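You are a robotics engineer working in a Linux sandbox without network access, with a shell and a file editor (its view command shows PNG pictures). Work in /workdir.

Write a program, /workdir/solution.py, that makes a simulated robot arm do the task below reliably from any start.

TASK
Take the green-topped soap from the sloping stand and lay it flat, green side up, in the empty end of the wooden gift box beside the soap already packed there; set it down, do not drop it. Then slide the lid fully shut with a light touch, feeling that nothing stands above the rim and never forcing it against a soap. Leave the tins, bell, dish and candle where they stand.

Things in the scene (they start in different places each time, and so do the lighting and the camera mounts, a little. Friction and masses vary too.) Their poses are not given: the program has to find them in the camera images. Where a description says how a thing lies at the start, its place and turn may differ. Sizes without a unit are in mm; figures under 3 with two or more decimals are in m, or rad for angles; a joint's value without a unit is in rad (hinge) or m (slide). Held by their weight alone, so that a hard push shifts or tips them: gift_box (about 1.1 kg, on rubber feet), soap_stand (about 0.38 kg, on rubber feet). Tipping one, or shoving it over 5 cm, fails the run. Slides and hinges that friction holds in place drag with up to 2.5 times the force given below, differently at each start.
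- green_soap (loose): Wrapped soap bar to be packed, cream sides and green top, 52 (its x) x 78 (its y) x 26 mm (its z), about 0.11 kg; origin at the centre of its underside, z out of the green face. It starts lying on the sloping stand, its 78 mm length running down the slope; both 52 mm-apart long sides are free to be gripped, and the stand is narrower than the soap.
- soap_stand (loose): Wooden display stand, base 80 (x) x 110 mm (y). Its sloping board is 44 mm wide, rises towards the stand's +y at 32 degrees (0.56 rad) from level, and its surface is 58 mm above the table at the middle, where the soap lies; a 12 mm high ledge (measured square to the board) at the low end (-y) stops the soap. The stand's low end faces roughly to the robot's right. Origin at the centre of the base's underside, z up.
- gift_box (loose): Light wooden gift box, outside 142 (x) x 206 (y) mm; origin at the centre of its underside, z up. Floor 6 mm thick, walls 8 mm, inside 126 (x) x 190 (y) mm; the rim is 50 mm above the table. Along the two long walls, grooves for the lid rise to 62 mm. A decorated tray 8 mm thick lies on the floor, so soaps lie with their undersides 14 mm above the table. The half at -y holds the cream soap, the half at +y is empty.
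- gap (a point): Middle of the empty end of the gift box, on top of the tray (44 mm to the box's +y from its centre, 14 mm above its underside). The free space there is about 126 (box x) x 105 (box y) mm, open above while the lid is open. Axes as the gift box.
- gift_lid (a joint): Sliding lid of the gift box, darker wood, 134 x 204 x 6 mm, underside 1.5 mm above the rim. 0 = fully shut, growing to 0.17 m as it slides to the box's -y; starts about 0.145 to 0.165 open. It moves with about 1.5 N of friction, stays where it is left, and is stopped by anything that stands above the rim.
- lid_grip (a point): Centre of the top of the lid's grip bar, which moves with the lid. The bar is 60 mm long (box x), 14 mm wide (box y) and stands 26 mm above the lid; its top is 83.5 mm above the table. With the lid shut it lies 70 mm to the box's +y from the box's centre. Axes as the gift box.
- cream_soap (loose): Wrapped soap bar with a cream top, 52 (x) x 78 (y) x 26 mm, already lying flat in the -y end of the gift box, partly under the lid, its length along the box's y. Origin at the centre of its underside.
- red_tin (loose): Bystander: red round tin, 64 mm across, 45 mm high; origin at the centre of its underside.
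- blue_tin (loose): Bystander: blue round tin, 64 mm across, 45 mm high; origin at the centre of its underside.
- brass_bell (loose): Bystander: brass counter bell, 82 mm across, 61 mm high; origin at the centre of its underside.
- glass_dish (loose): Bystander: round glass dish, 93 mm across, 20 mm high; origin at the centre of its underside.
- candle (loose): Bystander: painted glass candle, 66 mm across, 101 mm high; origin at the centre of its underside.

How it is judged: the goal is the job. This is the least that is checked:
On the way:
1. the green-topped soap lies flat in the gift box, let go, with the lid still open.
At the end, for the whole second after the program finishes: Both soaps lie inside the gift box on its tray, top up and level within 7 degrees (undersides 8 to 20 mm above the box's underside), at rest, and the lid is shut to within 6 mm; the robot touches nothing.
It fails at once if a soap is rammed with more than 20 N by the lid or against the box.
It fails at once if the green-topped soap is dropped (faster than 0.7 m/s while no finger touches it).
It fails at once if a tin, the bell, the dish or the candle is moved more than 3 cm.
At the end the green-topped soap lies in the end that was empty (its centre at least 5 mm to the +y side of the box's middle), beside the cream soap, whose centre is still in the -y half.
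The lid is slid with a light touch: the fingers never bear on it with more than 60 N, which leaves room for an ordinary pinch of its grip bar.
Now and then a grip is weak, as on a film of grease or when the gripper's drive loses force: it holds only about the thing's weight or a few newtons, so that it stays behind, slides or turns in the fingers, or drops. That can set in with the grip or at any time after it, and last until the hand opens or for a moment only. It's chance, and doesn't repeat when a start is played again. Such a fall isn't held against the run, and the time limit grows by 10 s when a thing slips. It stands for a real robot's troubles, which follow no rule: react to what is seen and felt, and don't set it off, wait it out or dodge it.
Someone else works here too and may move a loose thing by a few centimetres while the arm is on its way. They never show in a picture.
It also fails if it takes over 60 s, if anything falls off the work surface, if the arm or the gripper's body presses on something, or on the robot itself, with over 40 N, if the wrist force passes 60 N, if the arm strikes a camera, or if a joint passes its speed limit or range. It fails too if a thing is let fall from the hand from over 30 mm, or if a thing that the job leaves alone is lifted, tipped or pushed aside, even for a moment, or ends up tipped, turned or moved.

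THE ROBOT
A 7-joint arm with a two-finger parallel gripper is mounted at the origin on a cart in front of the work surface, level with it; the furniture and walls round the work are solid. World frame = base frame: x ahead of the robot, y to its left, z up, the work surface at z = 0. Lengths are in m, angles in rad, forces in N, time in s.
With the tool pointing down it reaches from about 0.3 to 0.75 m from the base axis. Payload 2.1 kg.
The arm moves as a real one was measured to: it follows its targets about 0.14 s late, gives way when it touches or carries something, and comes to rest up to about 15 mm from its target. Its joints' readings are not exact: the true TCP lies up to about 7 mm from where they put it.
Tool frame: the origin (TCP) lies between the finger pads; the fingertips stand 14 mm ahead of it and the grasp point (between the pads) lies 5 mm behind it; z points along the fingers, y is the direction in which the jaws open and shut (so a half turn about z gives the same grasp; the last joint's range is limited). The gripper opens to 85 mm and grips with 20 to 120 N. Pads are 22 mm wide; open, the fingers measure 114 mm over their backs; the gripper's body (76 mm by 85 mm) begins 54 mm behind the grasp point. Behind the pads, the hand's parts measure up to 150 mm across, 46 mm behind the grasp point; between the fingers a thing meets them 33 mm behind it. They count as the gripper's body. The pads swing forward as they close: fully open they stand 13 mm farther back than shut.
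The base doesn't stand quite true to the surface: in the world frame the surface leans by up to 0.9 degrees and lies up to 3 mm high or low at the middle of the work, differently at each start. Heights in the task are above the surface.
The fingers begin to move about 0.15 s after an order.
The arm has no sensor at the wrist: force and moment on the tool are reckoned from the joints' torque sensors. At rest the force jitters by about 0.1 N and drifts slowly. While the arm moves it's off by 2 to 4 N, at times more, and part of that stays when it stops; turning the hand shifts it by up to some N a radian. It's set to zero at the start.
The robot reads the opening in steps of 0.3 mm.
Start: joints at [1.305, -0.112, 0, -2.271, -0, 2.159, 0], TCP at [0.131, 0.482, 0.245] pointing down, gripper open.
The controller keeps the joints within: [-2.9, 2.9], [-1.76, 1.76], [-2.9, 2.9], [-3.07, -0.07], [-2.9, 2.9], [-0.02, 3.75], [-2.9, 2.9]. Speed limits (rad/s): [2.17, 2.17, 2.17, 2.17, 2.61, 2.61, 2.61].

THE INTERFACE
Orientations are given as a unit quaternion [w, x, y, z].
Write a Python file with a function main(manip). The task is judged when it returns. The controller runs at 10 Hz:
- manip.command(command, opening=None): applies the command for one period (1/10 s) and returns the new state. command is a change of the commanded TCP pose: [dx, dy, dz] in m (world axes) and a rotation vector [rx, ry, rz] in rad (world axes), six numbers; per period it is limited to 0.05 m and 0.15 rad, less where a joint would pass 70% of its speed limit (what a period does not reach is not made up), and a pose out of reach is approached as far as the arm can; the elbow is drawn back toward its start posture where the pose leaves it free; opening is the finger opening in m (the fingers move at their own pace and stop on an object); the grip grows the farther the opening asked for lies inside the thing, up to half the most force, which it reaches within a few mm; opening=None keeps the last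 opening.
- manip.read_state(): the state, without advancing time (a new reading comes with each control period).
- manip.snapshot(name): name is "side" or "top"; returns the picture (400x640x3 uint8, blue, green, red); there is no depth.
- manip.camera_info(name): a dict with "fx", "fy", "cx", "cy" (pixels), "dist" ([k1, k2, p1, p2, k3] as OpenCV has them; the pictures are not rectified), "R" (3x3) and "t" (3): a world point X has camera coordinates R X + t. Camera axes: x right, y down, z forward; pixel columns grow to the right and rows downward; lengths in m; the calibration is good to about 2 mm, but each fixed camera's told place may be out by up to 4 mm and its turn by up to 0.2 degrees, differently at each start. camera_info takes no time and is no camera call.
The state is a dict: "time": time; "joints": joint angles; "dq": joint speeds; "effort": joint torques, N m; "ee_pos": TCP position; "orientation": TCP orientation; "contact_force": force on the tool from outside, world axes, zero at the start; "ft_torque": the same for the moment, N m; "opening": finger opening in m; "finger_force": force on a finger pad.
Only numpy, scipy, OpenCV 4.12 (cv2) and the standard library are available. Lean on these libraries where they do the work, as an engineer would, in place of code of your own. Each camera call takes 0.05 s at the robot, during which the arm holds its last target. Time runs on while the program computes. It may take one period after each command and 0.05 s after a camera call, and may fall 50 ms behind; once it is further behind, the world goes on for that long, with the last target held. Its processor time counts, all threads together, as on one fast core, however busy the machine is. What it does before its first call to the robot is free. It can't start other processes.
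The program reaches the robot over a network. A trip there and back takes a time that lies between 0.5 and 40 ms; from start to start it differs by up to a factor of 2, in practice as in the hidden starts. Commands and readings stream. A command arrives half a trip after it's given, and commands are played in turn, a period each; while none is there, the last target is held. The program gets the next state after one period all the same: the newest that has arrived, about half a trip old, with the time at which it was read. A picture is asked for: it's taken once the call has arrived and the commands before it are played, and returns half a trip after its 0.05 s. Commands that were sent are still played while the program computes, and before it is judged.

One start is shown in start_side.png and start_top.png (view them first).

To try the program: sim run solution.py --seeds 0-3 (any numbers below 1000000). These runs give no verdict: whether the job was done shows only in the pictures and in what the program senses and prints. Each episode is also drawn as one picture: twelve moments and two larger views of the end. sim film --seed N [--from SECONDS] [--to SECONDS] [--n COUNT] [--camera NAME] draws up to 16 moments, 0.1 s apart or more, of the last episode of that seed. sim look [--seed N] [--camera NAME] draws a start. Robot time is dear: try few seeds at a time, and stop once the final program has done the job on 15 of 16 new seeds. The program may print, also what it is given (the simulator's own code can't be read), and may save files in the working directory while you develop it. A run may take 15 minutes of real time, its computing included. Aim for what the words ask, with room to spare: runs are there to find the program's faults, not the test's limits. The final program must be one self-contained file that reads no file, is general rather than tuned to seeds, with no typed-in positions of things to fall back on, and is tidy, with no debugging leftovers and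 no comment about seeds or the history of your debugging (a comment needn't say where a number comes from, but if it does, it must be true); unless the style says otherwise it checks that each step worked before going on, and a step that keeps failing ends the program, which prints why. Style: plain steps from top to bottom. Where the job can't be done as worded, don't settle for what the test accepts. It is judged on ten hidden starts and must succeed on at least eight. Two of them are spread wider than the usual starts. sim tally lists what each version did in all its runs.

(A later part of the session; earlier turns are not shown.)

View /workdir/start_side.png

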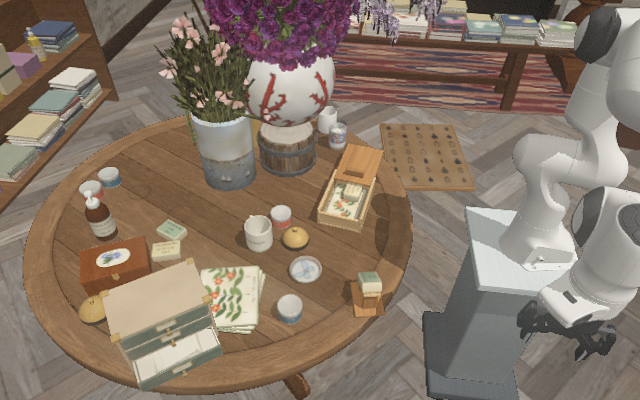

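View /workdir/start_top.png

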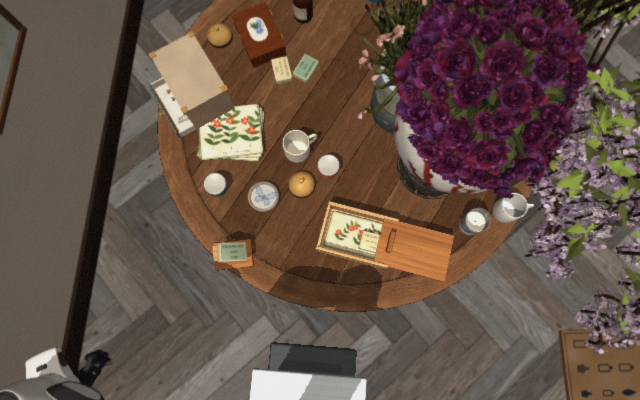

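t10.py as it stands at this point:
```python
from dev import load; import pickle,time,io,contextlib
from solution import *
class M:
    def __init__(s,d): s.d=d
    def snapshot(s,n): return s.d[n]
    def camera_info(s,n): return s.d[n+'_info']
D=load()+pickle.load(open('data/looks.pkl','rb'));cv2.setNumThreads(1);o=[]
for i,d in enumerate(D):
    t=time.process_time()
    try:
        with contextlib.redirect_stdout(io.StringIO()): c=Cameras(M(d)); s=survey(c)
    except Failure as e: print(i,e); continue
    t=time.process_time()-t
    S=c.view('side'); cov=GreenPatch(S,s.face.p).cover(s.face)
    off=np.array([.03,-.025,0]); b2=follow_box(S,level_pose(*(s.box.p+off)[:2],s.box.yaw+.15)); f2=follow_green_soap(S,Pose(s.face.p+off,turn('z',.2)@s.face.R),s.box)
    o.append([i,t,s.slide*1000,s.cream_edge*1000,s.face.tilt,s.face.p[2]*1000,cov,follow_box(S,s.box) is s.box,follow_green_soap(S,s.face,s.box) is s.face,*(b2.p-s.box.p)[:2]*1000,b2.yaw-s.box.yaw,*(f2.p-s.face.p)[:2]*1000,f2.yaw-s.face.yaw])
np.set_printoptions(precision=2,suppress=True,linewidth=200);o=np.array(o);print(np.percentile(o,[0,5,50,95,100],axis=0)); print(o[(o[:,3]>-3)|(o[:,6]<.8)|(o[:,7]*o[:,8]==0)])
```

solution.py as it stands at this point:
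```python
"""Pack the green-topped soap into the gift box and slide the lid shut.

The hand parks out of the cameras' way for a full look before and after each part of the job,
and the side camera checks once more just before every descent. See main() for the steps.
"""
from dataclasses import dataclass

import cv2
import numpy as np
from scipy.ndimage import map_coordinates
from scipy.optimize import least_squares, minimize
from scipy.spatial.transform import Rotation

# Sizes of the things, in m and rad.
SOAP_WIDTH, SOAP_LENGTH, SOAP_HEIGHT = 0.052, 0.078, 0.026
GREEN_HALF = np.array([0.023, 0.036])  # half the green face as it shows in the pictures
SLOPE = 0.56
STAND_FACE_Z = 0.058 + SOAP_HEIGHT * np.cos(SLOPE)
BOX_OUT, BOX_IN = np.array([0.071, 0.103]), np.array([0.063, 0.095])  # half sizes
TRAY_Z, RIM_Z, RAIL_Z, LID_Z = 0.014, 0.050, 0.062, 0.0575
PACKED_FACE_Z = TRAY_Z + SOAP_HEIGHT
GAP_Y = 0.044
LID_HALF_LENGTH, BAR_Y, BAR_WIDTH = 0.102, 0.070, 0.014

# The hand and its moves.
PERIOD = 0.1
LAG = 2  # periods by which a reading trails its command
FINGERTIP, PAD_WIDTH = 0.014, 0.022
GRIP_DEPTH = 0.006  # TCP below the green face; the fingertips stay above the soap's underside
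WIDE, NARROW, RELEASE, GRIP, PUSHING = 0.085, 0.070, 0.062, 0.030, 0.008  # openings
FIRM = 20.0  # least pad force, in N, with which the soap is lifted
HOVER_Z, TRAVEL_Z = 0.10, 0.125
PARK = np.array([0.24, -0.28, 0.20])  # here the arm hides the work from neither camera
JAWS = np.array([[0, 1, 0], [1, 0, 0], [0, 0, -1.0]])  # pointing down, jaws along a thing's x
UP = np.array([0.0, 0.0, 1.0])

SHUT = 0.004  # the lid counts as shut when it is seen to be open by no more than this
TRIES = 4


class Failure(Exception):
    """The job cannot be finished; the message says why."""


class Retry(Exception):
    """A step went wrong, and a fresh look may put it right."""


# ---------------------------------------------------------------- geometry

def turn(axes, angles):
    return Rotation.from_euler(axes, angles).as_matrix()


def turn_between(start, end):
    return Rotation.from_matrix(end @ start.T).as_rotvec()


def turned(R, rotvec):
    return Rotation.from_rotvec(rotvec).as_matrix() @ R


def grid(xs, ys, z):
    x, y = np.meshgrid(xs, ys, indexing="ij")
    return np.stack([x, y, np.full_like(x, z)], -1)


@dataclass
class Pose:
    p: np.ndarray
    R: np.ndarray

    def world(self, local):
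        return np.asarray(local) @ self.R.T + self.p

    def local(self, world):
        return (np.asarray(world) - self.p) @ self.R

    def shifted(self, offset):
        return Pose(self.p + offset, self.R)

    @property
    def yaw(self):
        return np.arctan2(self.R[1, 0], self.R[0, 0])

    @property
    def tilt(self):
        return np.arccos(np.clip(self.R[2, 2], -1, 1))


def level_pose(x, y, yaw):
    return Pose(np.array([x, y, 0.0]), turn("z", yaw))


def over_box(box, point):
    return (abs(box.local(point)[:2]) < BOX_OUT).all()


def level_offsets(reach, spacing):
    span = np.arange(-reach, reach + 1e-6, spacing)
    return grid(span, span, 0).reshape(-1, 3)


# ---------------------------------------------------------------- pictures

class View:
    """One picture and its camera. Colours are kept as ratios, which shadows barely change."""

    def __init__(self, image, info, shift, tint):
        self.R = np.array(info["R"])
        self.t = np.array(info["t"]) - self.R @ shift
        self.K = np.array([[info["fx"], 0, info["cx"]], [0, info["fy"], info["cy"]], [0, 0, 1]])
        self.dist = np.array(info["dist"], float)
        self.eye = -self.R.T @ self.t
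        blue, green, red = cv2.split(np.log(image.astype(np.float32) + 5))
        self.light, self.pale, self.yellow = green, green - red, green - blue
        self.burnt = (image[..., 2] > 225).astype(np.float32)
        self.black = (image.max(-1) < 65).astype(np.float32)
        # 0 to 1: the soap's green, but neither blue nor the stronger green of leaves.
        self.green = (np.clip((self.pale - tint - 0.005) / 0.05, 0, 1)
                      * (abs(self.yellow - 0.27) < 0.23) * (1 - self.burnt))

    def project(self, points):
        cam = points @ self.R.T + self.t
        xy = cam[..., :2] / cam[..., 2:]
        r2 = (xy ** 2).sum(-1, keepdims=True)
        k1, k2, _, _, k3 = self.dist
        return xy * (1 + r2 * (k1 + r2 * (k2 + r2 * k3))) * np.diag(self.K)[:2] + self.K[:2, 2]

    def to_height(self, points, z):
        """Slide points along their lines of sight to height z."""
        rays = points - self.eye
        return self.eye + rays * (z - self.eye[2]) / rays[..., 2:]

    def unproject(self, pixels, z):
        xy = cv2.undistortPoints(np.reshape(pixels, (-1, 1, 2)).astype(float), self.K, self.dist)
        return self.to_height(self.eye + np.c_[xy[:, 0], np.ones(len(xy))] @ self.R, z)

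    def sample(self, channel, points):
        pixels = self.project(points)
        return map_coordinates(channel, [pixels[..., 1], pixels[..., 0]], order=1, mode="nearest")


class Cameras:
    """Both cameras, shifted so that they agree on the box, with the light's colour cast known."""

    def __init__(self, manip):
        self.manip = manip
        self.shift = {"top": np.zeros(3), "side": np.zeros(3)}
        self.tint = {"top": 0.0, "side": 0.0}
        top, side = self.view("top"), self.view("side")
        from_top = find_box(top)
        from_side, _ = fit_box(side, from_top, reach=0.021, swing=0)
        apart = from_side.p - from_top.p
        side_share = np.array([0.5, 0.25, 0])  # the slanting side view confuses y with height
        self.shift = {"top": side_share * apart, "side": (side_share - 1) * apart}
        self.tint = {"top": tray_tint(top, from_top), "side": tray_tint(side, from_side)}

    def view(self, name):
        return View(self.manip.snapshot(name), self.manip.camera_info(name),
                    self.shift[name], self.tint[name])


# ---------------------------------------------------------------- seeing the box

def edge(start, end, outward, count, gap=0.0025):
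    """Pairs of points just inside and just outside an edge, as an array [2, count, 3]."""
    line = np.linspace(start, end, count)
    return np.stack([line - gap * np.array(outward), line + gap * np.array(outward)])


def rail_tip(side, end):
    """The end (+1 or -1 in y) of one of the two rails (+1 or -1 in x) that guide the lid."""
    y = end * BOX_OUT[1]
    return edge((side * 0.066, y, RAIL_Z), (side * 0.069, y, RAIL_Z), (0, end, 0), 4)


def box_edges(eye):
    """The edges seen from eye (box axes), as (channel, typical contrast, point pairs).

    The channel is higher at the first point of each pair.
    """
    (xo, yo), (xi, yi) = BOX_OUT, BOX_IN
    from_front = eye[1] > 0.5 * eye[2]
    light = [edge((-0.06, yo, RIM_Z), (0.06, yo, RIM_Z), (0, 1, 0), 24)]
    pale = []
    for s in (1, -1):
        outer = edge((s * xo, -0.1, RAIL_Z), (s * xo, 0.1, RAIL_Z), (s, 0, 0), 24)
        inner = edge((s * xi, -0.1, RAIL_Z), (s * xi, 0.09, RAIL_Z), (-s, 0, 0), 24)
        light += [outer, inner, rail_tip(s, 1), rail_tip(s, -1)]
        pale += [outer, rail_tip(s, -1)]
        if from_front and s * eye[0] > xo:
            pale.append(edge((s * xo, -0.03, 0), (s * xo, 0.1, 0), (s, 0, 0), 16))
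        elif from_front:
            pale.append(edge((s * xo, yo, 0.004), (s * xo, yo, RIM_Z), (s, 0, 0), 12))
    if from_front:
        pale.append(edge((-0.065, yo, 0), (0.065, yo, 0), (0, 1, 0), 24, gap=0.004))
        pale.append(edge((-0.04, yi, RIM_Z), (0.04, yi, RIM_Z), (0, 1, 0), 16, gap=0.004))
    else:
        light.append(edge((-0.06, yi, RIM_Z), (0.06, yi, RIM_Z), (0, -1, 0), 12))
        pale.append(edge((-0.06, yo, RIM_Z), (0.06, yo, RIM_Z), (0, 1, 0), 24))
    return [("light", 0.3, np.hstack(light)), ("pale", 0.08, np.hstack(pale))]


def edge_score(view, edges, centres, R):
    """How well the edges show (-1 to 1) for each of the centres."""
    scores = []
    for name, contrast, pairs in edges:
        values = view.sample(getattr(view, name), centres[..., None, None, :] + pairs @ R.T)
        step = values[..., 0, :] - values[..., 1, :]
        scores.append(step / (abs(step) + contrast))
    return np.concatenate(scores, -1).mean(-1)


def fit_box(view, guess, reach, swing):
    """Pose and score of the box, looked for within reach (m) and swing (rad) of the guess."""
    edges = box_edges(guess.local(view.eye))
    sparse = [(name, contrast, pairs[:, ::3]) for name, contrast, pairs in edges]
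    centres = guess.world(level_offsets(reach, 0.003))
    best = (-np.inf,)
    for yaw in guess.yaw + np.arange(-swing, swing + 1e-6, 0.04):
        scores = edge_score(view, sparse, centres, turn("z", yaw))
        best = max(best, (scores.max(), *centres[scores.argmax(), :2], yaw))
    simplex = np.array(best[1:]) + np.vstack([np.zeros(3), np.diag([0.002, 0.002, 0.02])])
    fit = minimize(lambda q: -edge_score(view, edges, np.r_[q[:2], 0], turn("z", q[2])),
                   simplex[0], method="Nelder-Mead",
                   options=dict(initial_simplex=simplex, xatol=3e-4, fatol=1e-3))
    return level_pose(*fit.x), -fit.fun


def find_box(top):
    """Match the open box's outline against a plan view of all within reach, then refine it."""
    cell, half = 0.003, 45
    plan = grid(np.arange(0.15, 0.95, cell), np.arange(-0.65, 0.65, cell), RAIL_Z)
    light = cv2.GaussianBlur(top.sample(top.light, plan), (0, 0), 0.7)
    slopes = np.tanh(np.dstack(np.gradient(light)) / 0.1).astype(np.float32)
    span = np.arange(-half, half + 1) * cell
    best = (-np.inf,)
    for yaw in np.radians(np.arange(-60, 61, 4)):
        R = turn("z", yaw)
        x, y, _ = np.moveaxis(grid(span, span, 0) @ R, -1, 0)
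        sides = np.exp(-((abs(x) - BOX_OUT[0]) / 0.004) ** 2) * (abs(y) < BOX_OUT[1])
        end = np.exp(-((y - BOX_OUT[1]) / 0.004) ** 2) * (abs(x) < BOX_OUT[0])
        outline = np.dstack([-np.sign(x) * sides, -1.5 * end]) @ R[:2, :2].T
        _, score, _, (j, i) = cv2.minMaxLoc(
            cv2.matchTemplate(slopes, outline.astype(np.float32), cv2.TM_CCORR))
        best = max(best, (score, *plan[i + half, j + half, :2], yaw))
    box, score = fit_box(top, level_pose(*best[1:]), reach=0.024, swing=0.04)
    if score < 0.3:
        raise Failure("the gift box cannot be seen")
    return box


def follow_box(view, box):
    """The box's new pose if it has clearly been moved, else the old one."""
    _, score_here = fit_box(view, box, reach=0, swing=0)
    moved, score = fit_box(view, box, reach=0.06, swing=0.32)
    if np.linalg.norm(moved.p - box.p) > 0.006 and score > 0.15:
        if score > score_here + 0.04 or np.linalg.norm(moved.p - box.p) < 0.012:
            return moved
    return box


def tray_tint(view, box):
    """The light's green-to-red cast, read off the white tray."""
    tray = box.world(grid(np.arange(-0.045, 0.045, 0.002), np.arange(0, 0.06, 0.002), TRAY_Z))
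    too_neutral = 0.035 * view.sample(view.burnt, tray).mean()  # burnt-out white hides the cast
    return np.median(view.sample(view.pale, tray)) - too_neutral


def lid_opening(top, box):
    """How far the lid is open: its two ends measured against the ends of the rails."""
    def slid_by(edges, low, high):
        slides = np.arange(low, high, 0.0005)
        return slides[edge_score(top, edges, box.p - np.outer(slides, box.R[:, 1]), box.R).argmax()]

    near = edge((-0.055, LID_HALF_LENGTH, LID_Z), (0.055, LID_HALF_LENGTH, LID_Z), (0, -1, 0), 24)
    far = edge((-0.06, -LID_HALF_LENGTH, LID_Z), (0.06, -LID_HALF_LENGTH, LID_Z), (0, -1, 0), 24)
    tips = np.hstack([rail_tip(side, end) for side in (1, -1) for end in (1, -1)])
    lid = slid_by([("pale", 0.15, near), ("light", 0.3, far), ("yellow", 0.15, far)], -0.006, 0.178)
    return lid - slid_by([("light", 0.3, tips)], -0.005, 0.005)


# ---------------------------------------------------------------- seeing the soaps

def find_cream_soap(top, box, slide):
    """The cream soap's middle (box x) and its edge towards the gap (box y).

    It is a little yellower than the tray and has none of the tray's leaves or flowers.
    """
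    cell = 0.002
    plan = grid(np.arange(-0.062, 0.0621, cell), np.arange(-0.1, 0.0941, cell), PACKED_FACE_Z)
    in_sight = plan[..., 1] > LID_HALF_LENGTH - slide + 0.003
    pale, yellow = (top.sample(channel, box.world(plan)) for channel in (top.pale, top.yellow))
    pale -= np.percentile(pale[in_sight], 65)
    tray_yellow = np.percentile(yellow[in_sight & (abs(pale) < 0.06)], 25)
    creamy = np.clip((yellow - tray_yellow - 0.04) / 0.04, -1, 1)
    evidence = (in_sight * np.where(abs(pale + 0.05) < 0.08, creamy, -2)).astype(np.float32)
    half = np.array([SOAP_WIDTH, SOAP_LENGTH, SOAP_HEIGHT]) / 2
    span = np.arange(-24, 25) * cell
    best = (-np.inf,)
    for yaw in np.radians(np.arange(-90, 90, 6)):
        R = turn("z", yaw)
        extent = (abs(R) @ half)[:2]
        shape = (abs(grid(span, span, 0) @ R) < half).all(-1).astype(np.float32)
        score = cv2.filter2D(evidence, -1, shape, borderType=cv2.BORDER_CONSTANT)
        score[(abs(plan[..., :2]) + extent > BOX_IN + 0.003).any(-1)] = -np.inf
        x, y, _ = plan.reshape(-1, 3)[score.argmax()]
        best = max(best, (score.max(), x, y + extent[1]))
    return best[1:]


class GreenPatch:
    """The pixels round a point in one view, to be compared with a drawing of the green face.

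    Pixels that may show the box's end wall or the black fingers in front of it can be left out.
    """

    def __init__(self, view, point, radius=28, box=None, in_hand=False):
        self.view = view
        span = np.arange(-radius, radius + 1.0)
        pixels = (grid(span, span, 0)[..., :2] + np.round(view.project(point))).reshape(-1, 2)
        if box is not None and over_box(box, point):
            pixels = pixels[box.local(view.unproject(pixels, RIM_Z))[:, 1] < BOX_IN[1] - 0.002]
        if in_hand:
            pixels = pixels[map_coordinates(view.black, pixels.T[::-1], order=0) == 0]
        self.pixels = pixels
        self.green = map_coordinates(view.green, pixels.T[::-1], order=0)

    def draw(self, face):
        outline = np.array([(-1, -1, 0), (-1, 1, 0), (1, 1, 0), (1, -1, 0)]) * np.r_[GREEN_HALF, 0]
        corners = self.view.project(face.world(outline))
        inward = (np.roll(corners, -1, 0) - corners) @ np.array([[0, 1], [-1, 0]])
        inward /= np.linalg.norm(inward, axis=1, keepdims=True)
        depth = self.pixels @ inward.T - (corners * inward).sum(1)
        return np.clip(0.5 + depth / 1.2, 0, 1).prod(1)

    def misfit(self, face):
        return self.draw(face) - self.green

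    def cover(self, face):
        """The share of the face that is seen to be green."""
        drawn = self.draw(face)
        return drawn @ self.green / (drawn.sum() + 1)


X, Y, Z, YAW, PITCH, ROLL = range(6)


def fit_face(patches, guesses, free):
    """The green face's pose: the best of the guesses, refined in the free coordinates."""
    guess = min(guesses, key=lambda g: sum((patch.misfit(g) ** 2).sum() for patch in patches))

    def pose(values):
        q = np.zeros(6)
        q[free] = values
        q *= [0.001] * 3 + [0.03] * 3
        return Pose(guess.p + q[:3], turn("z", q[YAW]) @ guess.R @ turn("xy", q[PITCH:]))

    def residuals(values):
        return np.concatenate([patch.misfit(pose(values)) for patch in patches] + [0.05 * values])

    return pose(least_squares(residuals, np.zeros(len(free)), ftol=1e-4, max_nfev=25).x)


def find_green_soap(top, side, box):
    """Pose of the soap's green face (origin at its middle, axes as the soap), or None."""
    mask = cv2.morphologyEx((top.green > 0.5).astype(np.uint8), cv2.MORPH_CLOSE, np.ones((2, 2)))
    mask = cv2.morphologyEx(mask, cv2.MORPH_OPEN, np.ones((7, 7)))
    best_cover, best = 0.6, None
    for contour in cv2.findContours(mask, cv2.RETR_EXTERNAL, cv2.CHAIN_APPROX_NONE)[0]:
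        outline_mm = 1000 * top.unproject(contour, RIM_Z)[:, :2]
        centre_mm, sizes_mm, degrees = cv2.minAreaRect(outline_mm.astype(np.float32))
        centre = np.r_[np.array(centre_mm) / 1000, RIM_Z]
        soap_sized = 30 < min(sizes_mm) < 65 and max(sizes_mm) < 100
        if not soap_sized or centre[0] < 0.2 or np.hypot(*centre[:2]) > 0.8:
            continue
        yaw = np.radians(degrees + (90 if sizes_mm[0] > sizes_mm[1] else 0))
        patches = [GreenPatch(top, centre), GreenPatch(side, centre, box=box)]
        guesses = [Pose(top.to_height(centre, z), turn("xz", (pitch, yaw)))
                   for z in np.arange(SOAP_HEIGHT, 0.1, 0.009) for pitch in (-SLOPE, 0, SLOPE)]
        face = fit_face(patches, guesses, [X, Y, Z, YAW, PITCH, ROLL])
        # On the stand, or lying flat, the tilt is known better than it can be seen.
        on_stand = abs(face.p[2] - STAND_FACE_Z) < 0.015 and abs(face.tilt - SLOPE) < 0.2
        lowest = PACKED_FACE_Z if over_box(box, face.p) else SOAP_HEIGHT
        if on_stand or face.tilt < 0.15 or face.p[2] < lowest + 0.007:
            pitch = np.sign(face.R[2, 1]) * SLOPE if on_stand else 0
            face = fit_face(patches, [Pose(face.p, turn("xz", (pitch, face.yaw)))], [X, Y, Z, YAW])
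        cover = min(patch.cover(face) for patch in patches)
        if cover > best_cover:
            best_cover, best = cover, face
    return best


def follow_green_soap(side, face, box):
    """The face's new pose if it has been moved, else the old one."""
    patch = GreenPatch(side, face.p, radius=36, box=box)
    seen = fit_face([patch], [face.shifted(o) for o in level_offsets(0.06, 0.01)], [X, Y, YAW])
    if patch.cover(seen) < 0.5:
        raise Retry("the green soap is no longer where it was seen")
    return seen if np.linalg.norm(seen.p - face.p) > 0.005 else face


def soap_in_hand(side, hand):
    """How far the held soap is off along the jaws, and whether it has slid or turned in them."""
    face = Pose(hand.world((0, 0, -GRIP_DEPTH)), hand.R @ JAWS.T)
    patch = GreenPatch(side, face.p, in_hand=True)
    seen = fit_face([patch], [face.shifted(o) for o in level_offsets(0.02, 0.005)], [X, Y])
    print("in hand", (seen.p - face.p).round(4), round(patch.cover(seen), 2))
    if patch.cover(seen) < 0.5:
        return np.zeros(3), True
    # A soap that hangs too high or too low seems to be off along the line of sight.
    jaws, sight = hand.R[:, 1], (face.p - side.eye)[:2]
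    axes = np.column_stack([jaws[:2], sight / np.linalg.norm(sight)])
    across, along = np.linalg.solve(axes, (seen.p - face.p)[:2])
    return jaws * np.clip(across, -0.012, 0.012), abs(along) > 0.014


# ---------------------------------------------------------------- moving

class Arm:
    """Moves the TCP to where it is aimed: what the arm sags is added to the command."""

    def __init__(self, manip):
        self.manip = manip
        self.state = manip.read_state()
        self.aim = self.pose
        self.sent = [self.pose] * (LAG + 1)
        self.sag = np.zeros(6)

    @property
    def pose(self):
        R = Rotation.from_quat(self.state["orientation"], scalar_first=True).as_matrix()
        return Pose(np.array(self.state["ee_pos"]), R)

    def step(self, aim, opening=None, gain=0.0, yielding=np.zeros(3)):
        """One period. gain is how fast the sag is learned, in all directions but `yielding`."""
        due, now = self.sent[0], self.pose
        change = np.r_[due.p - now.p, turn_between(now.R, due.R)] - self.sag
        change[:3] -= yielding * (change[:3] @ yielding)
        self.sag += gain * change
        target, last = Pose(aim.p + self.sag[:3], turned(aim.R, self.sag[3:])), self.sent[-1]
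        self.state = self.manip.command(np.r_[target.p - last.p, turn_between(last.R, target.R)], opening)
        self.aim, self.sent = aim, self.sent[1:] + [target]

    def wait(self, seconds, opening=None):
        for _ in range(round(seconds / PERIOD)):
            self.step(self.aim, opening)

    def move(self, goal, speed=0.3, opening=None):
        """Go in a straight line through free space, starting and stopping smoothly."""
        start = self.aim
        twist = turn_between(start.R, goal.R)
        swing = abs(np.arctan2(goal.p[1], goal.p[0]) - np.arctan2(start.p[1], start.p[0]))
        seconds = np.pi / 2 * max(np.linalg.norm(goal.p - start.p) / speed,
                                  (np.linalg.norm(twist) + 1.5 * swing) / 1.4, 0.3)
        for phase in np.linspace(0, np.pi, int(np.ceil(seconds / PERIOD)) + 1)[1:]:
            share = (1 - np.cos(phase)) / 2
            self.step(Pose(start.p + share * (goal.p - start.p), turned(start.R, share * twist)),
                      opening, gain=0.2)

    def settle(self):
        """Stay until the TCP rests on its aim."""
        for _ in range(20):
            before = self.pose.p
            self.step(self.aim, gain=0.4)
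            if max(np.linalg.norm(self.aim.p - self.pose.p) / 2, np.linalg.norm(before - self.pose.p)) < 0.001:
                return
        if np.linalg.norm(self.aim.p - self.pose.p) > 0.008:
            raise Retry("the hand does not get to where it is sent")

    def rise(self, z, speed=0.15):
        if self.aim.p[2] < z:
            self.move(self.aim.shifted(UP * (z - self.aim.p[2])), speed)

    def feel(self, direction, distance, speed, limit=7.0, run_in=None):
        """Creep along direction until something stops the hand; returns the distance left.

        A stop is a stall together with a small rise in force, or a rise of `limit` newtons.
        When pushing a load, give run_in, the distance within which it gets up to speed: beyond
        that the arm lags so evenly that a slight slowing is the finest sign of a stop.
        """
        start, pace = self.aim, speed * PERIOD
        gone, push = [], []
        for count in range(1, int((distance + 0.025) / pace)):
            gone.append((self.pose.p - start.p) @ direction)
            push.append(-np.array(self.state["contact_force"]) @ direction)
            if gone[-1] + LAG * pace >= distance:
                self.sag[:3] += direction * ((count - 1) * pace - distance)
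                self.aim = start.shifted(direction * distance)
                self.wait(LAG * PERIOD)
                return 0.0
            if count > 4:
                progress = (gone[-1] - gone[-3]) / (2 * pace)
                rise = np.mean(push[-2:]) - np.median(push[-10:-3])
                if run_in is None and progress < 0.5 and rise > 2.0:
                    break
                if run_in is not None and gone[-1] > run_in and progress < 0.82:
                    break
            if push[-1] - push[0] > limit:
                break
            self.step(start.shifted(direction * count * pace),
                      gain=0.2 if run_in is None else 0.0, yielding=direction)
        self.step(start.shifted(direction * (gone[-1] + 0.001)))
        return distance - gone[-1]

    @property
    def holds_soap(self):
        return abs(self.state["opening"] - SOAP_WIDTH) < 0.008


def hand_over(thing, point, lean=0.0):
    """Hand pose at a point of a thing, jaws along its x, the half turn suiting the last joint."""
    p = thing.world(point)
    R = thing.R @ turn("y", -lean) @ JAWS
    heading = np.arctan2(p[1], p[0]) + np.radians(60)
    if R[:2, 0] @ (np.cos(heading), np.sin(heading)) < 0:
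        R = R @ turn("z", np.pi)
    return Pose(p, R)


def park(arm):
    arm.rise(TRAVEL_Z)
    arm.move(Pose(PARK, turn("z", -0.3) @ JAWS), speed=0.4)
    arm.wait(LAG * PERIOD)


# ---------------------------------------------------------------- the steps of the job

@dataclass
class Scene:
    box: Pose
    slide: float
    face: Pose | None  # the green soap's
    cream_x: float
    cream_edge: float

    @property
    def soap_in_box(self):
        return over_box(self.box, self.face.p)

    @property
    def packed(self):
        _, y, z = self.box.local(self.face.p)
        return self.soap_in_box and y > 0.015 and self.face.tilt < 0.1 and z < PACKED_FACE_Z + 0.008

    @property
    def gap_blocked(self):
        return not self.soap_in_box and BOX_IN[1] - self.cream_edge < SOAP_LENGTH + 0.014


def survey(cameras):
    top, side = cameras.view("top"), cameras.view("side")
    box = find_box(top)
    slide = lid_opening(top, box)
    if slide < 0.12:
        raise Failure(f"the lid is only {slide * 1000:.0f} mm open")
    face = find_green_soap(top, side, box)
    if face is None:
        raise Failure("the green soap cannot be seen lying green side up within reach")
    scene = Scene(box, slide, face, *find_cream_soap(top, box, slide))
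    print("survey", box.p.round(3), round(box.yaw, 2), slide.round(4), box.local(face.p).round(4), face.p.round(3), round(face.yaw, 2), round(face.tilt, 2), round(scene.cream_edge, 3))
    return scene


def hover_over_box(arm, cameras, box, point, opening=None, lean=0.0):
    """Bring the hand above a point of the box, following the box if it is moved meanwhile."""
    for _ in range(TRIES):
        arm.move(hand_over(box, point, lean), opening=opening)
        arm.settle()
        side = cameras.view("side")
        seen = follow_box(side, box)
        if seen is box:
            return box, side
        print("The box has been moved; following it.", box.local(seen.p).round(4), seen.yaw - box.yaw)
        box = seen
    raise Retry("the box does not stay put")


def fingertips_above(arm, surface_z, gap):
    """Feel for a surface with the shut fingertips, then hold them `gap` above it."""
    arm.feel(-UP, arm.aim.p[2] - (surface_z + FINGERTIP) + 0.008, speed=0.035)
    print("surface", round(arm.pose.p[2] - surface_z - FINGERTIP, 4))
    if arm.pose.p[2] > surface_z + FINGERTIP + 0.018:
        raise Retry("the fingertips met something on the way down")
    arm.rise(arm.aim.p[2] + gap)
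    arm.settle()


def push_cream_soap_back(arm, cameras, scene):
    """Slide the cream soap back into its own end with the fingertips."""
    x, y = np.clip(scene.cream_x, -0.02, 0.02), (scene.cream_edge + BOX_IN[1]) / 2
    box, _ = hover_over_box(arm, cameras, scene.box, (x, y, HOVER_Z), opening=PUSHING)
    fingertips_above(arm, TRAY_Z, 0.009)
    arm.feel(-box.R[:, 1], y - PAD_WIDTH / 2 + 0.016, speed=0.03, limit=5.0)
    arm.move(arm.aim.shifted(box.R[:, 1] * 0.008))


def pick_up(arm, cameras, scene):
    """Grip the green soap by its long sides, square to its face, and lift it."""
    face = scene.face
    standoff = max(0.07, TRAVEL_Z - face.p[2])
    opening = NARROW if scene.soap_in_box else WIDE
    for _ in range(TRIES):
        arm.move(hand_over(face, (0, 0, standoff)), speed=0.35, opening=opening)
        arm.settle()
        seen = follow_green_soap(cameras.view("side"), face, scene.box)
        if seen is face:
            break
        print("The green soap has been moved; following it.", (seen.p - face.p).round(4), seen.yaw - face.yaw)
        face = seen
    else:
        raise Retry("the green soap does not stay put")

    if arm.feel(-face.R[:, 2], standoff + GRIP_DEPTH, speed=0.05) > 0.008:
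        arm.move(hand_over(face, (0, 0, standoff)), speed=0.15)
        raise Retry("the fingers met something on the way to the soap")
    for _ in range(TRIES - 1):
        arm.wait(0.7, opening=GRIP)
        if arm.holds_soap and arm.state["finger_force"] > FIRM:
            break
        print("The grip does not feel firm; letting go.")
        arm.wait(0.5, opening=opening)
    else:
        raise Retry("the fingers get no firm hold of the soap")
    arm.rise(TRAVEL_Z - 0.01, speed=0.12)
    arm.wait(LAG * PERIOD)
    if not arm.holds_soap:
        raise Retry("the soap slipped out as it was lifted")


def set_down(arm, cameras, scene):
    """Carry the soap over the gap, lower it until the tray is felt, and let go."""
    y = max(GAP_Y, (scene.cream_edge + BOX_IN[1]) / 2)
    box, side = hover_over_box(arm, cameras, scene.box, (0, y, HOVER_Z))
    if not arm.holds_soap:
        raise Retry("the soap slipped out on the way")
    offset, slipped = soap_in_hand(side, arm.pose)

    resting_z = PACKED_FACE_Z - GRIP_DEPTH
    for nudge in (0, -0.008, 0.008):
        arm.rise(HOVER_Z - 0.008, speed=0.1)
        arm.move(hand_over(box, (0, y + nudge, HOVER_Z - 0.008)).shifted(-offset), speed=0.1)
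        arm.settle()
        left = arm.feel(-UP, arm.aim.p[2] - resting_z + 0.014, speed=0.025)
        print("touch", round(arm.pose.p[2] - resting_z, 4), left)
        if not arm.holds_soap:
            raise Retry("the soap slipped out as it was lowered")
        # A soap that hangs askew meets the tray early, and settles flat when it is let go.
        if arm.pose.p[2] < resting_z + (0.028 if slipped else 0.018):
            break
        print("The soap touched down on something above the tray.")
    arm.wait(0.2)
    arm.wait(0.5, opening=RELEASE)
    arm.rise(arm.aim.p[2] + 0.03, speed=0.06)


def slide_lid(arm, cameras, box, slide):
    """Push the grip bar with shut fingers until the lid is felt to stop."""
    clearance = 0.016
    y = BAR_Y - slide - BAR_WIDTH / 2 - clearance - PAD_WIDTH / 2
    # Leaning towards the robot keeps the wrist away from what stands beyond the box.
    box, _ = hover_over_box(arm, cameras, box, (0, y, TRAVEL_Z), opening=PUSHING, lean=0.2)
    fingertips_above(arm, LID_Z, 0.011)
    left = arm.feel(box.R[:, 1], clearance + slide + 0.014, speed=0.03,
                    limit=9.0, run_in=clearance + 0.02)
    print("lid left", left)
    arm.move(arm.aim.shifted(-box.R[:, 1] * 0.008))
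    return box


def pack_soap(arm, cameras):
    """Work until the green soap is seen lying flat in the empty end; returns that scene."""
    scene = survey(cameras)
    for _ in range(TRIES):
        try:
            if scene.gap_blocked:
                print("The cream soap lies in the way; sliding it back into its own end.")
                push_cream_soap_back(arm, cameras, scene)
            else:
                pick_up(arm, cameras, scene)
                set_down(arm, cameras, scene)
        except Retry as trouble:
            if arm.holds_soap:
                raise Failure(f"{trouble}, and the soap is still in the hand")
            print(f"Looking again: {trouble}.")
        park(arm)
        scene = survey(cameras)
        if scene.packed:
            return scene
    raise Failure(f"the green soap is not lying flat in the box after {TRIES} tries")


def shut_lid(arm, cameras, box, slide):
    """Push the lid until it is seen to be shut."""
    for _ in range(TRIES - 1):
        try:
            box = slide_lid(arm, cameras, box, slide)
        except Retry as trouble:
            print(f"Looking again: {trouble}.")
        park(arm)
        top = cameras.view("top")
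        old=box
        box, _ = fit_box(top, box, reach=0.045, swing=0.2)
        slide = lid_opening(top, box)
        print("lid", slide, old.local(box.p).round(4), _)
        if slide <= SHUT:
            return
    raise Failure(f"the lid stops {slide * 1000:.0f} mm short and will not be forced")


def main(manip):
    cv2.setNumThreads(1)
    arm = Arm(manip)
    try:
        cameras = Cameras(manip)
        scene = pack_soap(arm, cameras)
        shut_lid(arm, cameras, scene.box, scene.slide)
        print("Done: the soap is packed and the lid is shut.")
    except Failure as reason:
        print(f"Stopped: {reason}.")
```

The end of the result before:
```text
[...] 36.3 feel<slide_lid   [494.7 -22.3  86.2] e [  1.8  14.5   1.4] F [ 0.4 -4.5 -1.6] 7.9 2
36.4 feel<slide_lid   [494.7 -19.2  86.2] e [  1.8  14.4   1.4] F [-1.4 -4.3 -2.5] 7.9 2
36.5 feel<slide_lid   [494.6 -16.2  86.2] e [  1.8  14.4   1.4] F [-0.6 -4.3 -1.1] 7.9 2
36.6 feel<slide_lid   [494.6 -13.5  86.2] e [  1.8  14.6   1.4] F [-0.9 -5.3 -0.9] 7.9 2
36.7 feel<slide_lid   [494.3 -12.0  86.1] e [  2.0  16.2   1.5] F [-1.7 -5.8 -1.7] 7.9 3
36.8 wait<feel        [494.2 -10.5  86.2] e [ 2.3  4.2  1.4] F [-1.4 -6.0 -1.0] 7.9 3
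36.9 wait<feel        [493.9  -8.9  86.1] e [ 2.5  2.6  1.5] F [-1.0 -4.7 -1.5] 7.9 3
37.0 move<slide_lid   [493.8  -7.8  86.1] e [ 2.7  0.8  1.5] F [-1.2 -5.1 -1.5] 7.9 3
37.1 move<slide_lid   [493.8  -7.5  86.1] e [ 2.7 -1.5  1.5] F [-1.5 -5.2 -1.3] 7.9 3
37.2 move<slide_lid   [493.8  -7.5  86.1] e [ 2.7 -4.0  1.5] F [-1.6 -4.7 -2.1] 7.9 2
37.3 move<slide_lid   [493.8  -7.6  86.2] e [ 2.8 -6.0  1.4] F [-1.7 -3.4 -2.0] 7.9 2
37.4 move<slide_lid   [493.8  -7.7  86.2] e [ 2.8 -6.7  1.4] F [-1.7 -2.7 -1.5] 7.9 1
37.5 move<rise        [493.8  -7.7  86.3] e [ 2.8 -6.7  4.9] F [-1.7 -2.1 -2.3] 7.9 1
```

```bash
cd /workdir; python3 - <<'E'
import re
s=open('solution.py').read()
def rep(a,b):
    global s
    assert s.count(a)==1,a
    s=s.replace(a,b)
def between(a,b,new):
    global s
    i=s.index(a);j=s.index(b,i) if b else len(s); s=s[:i]+new+s[j:]
rep("FINGERTIP, PAD_WIDTH = 0.014, 0.022","FINGERTIP = 0.018  # how far below the TCP's reading the shut fingertips touch a surface\nPAD_WIDTH = 0.022")
between("    def settle","    def rise",'''    def settle(self):
        """Stay until the TCP rests close to its aim."""
        for tolerance in np.linspace(0.003, 0.010, 20):
            before = self.pose.p
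            self.step(self.aim, gain=0.4)
            resting = np.linalg.norm(self.pose.p - before) < 0.002
            if resting and np.linalg.norm(self.aim.p - self.pose.p) < tolerance:
                return
        raise Retry("the hand does not get to where it is sent")

''')
between("def follow_box","def tray_tint",'''def follow_box(view, box):
    """The box's new pose if it has clearly been moved, else the old one."""
    near, near_score = fit_box(view, box, reach=0.006, swing=0)
    far, far_score = fit_box(view, box, reach=0.054, swing=0.24)
    seen = far if far_score > max(near_score + 0.04, 0.15) else near
    return seen if np.linalg.norm(seen.p - box.p) > 0.006 else box


''')
rep('''    print("in hand", (seen.p - face.p).round(4), round(patch.cover(seen), 2))\n''','')
between("def survey",None,'''def survey(cameras):
    """A full look with both cameras, the hand being out of the way."""
    top, side = cameras.view("top"), cameras.view("side")
    box = find_box(top)
    slide = lid_opening(top, box)
    if slide < 0.12:
        raise Failure(f"the lid is only {slide * 1000:.0f} mm open")
    face = find_green_soap(top, side, box)
    if face is None:
        raise Failure("the green soap cannot be seen lying green side up within reach")
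    return Scene(box, slide, face, *find_cream_soap(top, box, slide))


def hover_over_box(arm, cameras, box, point, opening=None, lean=0.0):
    """Bring the hand above a point of the box, following the box if it is moved meanwhile.

    Returns the box's pose and the last side view.
    """
    for _ in range(TRIES):
        arm.move(hand_over(box, point, lean), opening=opening)
        arm.settle()
        side = cameras.view("side")
        seen = follow_box(side, box)
        if seen is box:
            return box, side
        print(f"The box has been moved by {np.linalg.norm(seen.p - box.p) * 1000:.0f} mm.")
        box = seen
    raise Retry("the box does not stay put")


def hover_over_soap(arm, cameras, scene, standoff, opening):
    """Bring the hand square to the soap's face, following the soap if it is moved meanwhile."""
    face = scene.face
    for _ in range(TRIES):
        arm.move(hand_over(face, (0, 0, standoff)), speed=0.35, opening=opening)
        arm.settle()
        seen = follow_green_soap(cameras.view("side"), face, scene.box)
        if seen is face:
            return face
        print(f"The green soap has been moved by {np.linalg.norm(seen.p - face.p) * 1000:.0f} mm.")
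        face = seen
    raise Retry("the green soap does not stay put")


def lower_fingertips(arm, z):
    """Lower the shut fingertips to height z, keeping them clear of the surface just below."""
    left = arm.feel(-UP, arm.aim.p[2] - FINGERTIP - z, speed=0.04)
    if left > 0.008:
        raise Retry("the fingertips met something on the way down")
    if left > 0:
        arm.rise(arm.aim.p[2] + 0.008)
        arm.settle()


def push_cream_soap_back(arm, cameras, scene):
    """Slide the cream soap back into its own end with the fingertips."""
    x, y = np.clip(scene.cream_x, -0.02, 0.02), (scene.cream_edge + BOX_IN[1]) / 2
    box, _ = hover_over_box(arm, cameras, scene.box, (x, y, HOVER_Z), opening=PUSHING)
    lower_fingertips(arm, TRAY_Z + 0.010)
    home_edge = SOAP_LENGTH - BOX_IN[1]
    arm.feel(-box.R[:, 1], y - PAD_WIDTH / 2 - home_edge, speed=0.03, limit=5.0)
    arm.move(arm.aim.shifted(box.R[:, 1] * 0.008))


def pick_up(arm, cameras, scene):
    """Grip the green soap by its long sides, square to its face, and lift it."""
    standoff = max(0.07, TRAVEL_Z - scene.face.p[2])
    opening = NARROW if scene.soap_in_box else WIDE
    face = hover_over_soap(arm, cameras, scene, standoff, opening)
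    if arm.feel(-face.R[:, 2], standoff + GRIP_DEPTH, speed=0.05) > 0.006:
        arm.move(hand_over(face, (0, 0, standoff)), speed=0.15)
        raise Retry("the fingers met something on the way to the soap")

    for _ in range(TRIES):
        arm.wait(0.7, opening=GRIP)
        if arm.holds_soap and arm.state["finger_force"] > FIRM:
            break
        print("The grip does not feel firm; letting go.")
        arm.wait(0.5, opening=opening)
    else:
        raise Retry("the fingers get no firm hold of the soap")

    arm.rise(TRAVEL_Z - 0.01, speed=0.12)
    arm.wait(LAG * PERIOD)
    if not arm.holds_soap:
        raise Retry("the soap slipped out as it was lifted")


def set_down(arm, cameras, scene):
    """Carry the soap over the gap, lower it until the tray is felt, and let go."""
    y = max(GAP_Y, (scene.cream_edge + BOX_IN[1]) / 2)
    box, side = hover_over_box(arm, cameras, scene.box, (0, y, HOVER_Z))
    if not arm.holds_soap:
        raise Retry("the soap slipped out on the way")
    offset, askew = soap_in_hand(side, arm.pose)

    resting_z = PACKED_FACE_Z - GRIP_DEPTH
    for nudge in (0, -0.008, 0.008):
        arm.rise(HOVER_Z - 0.008, speed=0.1)
        arm.move(hand_over(box, (0, y + nudge, HOVER_Z - 0.008)).shifted(-offset), speed=0.1)
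        arm.settle()
        arm.feel(-UP, arm.aim.p[2] - resting_z + 0.014, speed=0.025)
        if not arm.holds_soap:
            raise Retry("the soap slipped out as it was lowered")
        # A soap that hangs askew meets the tray early, and settles flat when it is let go.
        if arm.pose.p[2] < resting_z + (0.028 if askew else 0.018):
            break
        print("The soap touched down on something above the tray.")
    arm.wait(0.2)
    arm.wait(0.5, opening=RELEASE)
    arm.rise(arm.aim.p[2] + 0.03, speed=0.06)


def slide_lid(arm, cameras, box, slide):
    """Push the grip bar with shut fingers until the lid is felt to stop."""
    clearance = 0.016
    y = BAR_Y - slide - BAR_WIDTH / 2 - clearance - PAD_WIDTH / 2
    # Leaning towards the robot keeps the wrist away from what stands beyond the box.
    box, _ = hover_over_box(arm, cameras, box, (0, y, TRAVEL_Z), opening=PUSHING, lean=0.2)
    lower_fingertips(arm, LID_Z + 0.014)
    # A short push ends before it has got up to speed, so it is given less room to overshoot.
    beyond = 0.022 if slide > 0.03 else 0.010
    arm.feel(box.R[:, 1], clearance + slide + beyond, speed=0.03, limit=9.0, run_in=clearance + 0.022)
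    arm.move(arm.aim.shifted(-box.R[:, 1] * 0.008))


def pack_soap(arm, cameras):
    """Work until the green soap is seen lying flat in the empty end; returns that scene."""
    scene = survey(cameras)
    for _ in range(TRIES):
        try:
            if scene.gap_blocked:
                print("The cream soap lies in the way; sliding it back into its own end.")
                push_cream_soap_back(arm, cameras, scene)
            else:
                pick_up(arm, cameras, scene)
                set_down(arm, cameras, scene)
        except Retry as trouble:
            if arm.holds_soap:
                raise Failure(f"{trouble}, and the soap is still in the hand")
            print(f"Looking again: {trouble}.")
        park(arm)
        scene = survey(cameras)
        if scene.packed:
            x, y, z = scene.box.local(scene.face.p) * 1000
            print(f"The soap lies flat in the box at x {x:.0f}, y {y:.0f} mm, its top {z:.0f} mm high.")
            return scene
        if arm.state["time"] > LAST_PICK:
            raise Failure("there is no time left for another try at the soap")
    raise Failure(f"the green soap is not lying flat in the box after {TRIES} tries")


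def shut_lid(arm, cameras, box, slide):
    """Push the lid until it is seen to be shut."""
    for _ in range(TRIES):
        try:
            slide_lid(arm, cameras, box, slide)
        except Retry as trouble:
            print(f"Looking again: {trouble}.")
        park(arm)
        top = cameras.view("top")
        seen, _ = fit_box(top, box, reach=0.054, swing=0.2)
        slide = lid_opening(top, seen)
        print(f"The lid is open by {max(slide, 0) * 1000:.1f} mm; "
              f"the box has shifted by {np.linalg.norm(seen.p - box.p) * 1000:.0f} mm.")
        if slide <= SHUT:
            return
        box = seen
    raise Failure(f"the lid stops {slide * 1000:.0f} mm short and will not be forced")


def main(manip):
    cv2.setNumThreads(1)
    arm = Arm(manip)
    try:
        cameras = Cameras(manip)
        scene = pack_soap(arm, cameras)
        shut_lid(arm, cameras, scene.box, scene.slide)
        print("Done: the soap is packed and the lid is shut.")
    except Failure as reason:
        print(f"Stopped: {reason}.")
''')
rep("TRIES = 4\n","TRIES = 4\nLAST_PICK = 52.0  # s; a try at the soap begun later could not be finished\n")
open('solution.py','w').write(s)
E
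OMP_NUM_THREADS=1 python3 t10.py | head -8
cat > t12.py <<'E'
import glob,pickle
from solution import *
rng=np.random.default_rng(0);o=[];so=[]
for f in glob.glob('data/r_*.pkl'):
    d=pickle.load(open(f,'rb')); P=d['pics']
    class M:
        i=0
        def snapshot(s,n): s.i+=1; return P[s.i-1][1]
        def camera_info(s,n): return d['info'][n]
    m=M();c=Cameras(m);sc=survey(c)
    for i in range(4,len(P)):
        if P[i][0]=='side' and P[i-1][0]=='side':
            m.i=i;S=c.view('side'); p=P[i][2]['ee_pos']
            for _ in range(3):
                a=rng.uniform(0,6.3);off=np.r_[np.cos(a),np.sin(a),0]*rng.uniform(.012,.05);dy=rng.uniform(-.2,.2)
                if P[i][2]['opening']>.08:
                    if np.linalg.norm(p-sc.face.p)<.09:
                        g=follow_green_soap(S,Pose(sc.face.p+off,turn('z',dy)@sc.face.R),sc.box); so.append(np.linalg.norm(g.p-sc.face.p)*1000)
                else:
                    b=follow_box(S,level_pose(*(sc.box.p+off)[:2],sc.box.yaw+dy)); o.append([np.linalg.norm(b.p-sc.box.p)*1000,abs(np.degrees(b.yaw-sc.box.yaw)),follow_box(S,sc.box) is sc.box])
o=np.array(o);print(len(o),np.percentile(o,[0,50,90,97,100],axis=0).round(1));print(len(so),np.percentile(so,[50,90,100]).round(1))
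E
OMP_NUM_THREADS=1 python3 t12.py
```

```text
52 the green soap cannot be seen lying green side up within reach
64 the green soap cannot be seen lying green side up within reach
79 the green soap cannot be seen lying green side up within reach
[[  0.     0.62 141.   -14.5    0.56  73.96   0.79   1.     0.    -0.34  -1.09  -0.01  -7.8   -1.46  -6.24]
 [  4.     0.63 144.5  -13.     0.56  75.86   0.85   1.     1.    -0.15  -0.12  -0.    -3.98  -0.16  -0.04]
 [ 40.     0.74 155.   -10.5    0.56  80.26   0.95   1.     1.     0.     0.01   0.01  -1.02   0.12   0.02]
 [ 78.     1.03 166.    -2.46   0.56  86.18   0.98   1.     1.     0.24   0.1    0.02   0.87   0.32   0.07]
 [ 83.     1.06 171.    25.5    0.56  87.47   0.99   1.     1.     0.35   0.27   0.02   1.43   0.73   0.1 ]]
135 [[ 0.1  0.   1. ]
 [ 0.4  0.3  1. ]
 [ 1.4  0.6  1. ]
 [ 3.9  0.7  1. ]
 [47.4  1.4  1. ]]
66 [1.1 1.6 7.8]
```

```bash
cd /workdir; sed -i 's/^o=np.array(o);print(len(o)/#&/' t12.py; cat >> t12.py <<'E'
                    if o[-1][0]>5:
                        g=level_pose(*(sc.box.p+off)[:2],sc.box.yaw+dy); print(f,P[i][2]['time'],off.round(3),round(dy,2),o[-1],fit_box(S,sc.box,0,0)[1],fit_box(S,g,.006,0)[1],fit_box(S,g,.054,.24)[1])
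E
OMP_NUM_THREADS=1 python3 t12.py
```

```text
data/r_932879871.pkl 22.9167 [-0.019  0.042  0.   ] -0.09 [np.float64(47.09335885772592), np.float64(0.34076874668821416), True] 0.24292682111263275 0.08826985955238342 0.2520020306110382
data/r_932879871.pkl 22.9167 [0.039 0.002 0.   ] 0.07 [np.float64(47.44694317092218), np.float64(0.26169128664023944), True] 0.24292682111263275 0.0739586353302002 0.24527952075004578
```

```bash
cd /workdir; cat > t13.py <<'E'
import glob,pickle,solution
from solution import *
C=[]
for f in sorted(glob.glob('data/r_*.pkl')):
    d=pickle.load(open(f,'rb')); P=d['pics']
    class M:
        i=0
        def snapshot(s,n): s.i+=1; return P[s.i-1][1]
        def camera_info(s,n): return d['info'][n]
    m=M();c=Cameras(m);sc=survey(c)
    for i in range(4,len(P)):
        if P[i][0]=='side' and P[i-1][0]=='side' and P[i][2]['opening']<.08: m.i=i;C.append((c.view('side'),sc.box,P[i][1]))
def ev(name,E,score=edge_score):
    o=[]
    for S,b,_ in C:
        e=E(b.local(S.eye)); off=level_offsets(.075,.003); far=np.linalg.norm(off,axis=1)>.012
        s=np.max([score(S,e,b.world(off),turn('z',b.yaw+a)) for a in(-.12,0,.12)],0); o.append([s[~far].max(),s[far].max(),*off[far][s[far].argmax()][:2]])
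    o=np.array(o);mg=o[:,0]-o[:,1];k=np.argsort(mg)[:4];print(name,'true min %.2f'%o[:,0].min(),'margins',mg[k].round(2),'med %.2f'%np.median(mg),o[k,2:].round(3).tolist(),k);return k
k=ev('base',box_edges)
ims=[]
for i in k:
    S,b,im=C[i];c=S.project(b.p).astype(int)-55;a=cv2.resize(im[c[1]:c[1]+100,c[0]:c[0]+100],None,fx=4.5,fy=4.5,interpolation=cv2.INTER_CUBIC);p=cv2.resize(np.clip((S.pale[c[1]:c[1]+100,c[0]:c[0]+100]+.4)*600,0,255).astype(np.uint8),None,fx=4.5,fy=4.5);ims.append(np.vstack([a,cv2.cvtColor(p,cv2.COLOR_GRAY2BGR)]))
cv2.imwrite('a.png',np.hstack(ims))
def masked(view,edges,centres,R):
    sc=[]
    for name,contrast,pairs in edges:
        X=centres[...,None,None,:]+pairs@R.T; v=view.sample(getattr(view,name),X); st=v[...,0,:]-v[...,1,:]
        sc.append(st/(abs(st)+contrast)*(1-view.sample(view.black,X).max(-2)))
    return np.concatenate(sc,-1).mean(-1)
ev('masked',box_edges,masked)
def more(eye):
    e=box_edges(eye);yo=.103
    return e+[("pale",.08,np.hstack([edge((-.065,yo,0),(.065,yo,0),(0,1,0),24,.006),edge((-.04,.095,RIM_Z),(.04,.095,RIM_Z),(0,1,0),24,.008)]))]
ev('more',more);ev('both',more,masked)
E
OMP_NUM_THREADS=1 python3 t13.py
```

View /workdir/a.png

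```text
base true min 0.23 margins [-0.01  0.04  0.07  0.08] med 0.13 [[0.0, 0.048], [0.0, 0.042], [0.0, 0.048], [0.0, -0.018]] [37 24 36  6]
masked true min 0.23 margins [0.   0.03 0.07 0.08] med 0.13 [[0.0, 0.048], [0.0, 0.045], [0.0, 0.045], [0.0, 0.039]] [37 24 36 39]
more true min 0.26 margins [0.02 0.07 0.09 0.11] med 0.15 [[0.0, 0.057], [0.0, 0.045], [0.0, -0.054], [0.0, 0.042]] [37 24 36 39]
both true min 0.26 margins [0.03 0.06 0.09 0.09] med 0.16 [[0.0, 0.057], [0.0, 0.045], [0.0, -0.069], [0.0, -0.057]] [37 24 39 36]
```

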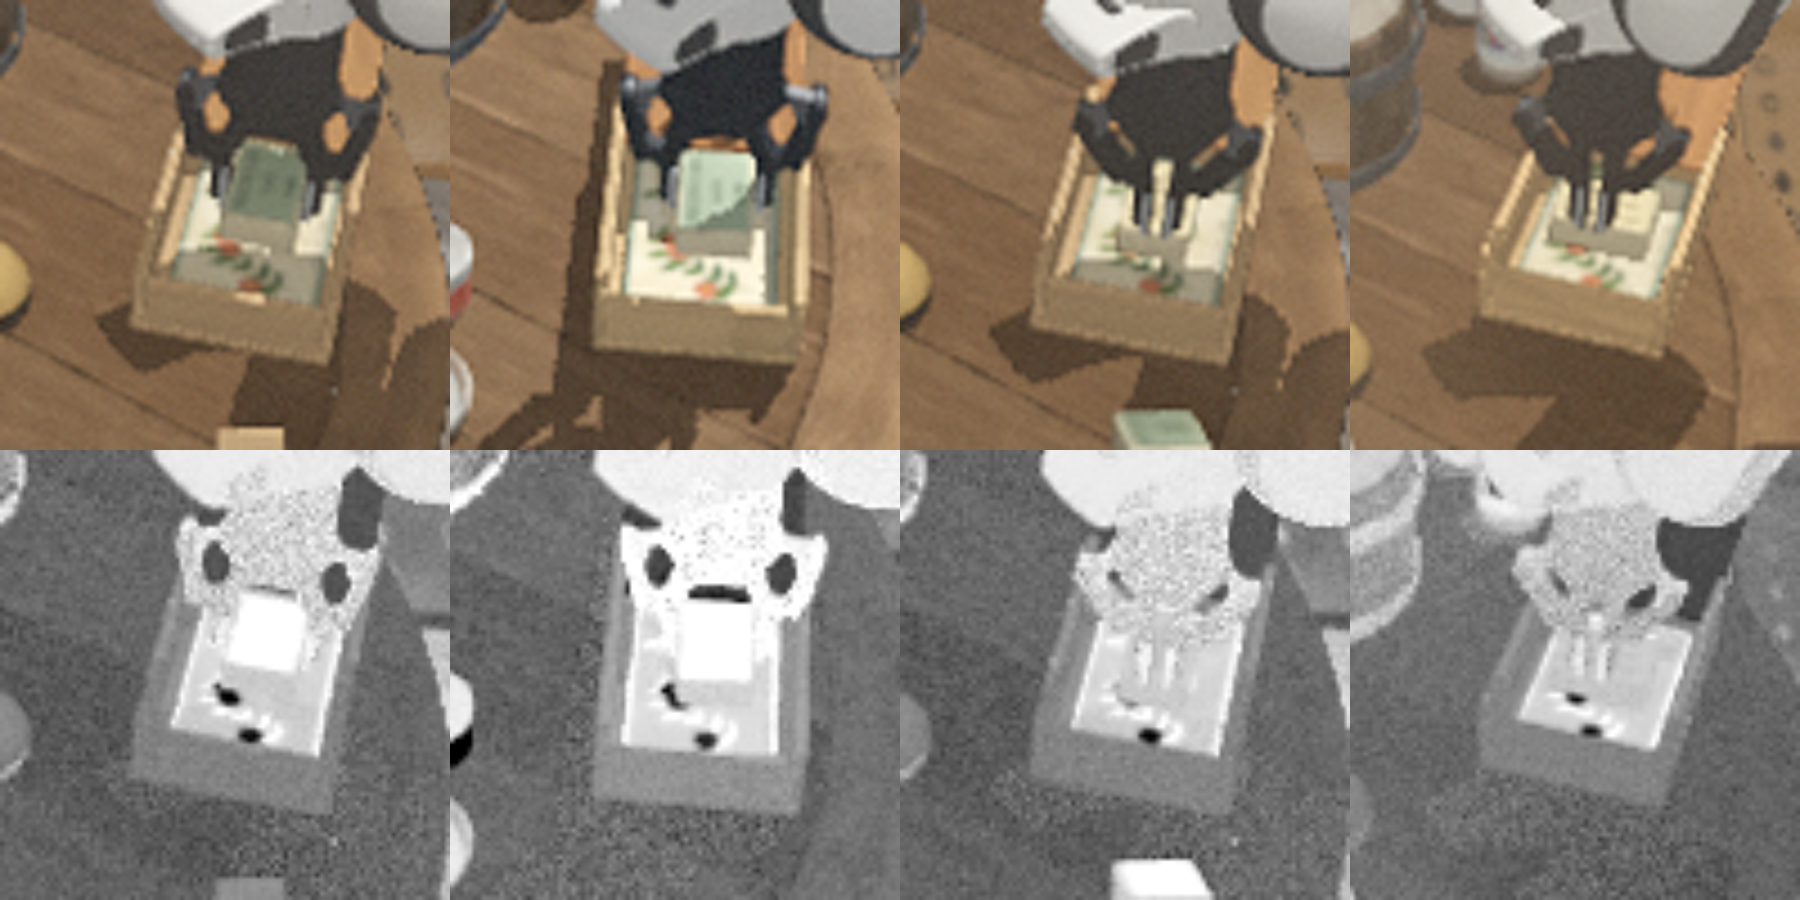

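```bash
cd /workdir; python3 - <<'E'
s=open('solution.py').read()
i=s.index("    if from_front:\n        pale.append(edge((-0.065, yo, 0)");j=s.index("def edge_score")
s=s[:i]+'''    if not from_front:
        light.append(edge((-0.06, yi, RIM_Z), (0.06, yi, RIM_Z), (0, -1, 0), 12))
        pale.append(edge((-0.06, yo, RIM_Z), (0.06, yo, RIM_Z), (0, 1, 0), 24))
        return [("light", 0.3, np.hstack(light)), ("pale", 0.08, np.hstack(pale))]
    # The white tray's outline, cut off by the end wall, shows even in the hand's shadow.
    pale.append(edge((-0.065, yo, 0), (0.065, yo, 0), (0, 1, 0), 36, gap=0.004))
    tray = [edge((-0.04, yi, RIM_Z), (0.04, yi, RIM_Z), (0, 1, 0), 60, gap=0.004)]
    tray += [edge((s * TRAY_HALF_WIDTH, 0, TRAY_Z), (s * TRAY_HALF_WIDTH, 0.05, TRAY_Z), (s, 0, 0), 18, gap=0.006)
             for s in (1, -1)]
    return [("light", 0.3, np.hstack(light)), ("pale", 0.08, np.hstack(pale)), ("pale", 0.15, np.hstack(tray))]


'''+s[j:]
s=s.replace("GAP_Y = 0.044\n","TRAY_HALF_WIDTH, GAP_Y = 0.053, 0.044\n")
open('solution.py','w').write(s)
E
sed -i '/^ims=\[\]/,$d' t13.py; OMP_NUM_THREADS=1 python3 t13.py; OMP_NUM_THREADS=1 python3 t12.py;  OMP_NUM_THREADS=1 python3 t10.py | head -8
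```

```text
base true min 0.26 margins [0.06 0.06 0.08 0.08] med 0.13 [[0.0, 0.048], [0.0, -0.015], [0.0, -0.015], [0.0, -0.015]] [37 24  6  7]
52 the green soap cannot be seen lying green side up within reach
64 the green soap cannot be seen lying green side up within reach
79 the green soap cannot be seen lying green side up within reach
[[  0.     0.66 141.   -14.5    0.56  74.05   0.79   1.     0.    -0.31  -0.3   -0.01  -7.82  -1.47  -6.24]
 [  4.     0.71 144.   -13.     0.56  75.79   0.85   1.     1.    -0.17  -0.05  -0.    -4.06  -0.18  -0.04]
 [ 40.     1.14 155.   -10.5    0.56  80.58   0.95   1.     1.     0.     0.     0.01  -0.99   0.1    0.02]
 [ 78.     1.33 166.    -1.22   0.56  86.09   0.98   1.     1.     0.23   0.11   0.02   0.86   0.32   0.07]
 [ 83.     1.47 171.    25.5    0.56  87.45   0.99   1.     1.     0.27   0.33   0.02   1.32   0.75   0.1 ]]
```

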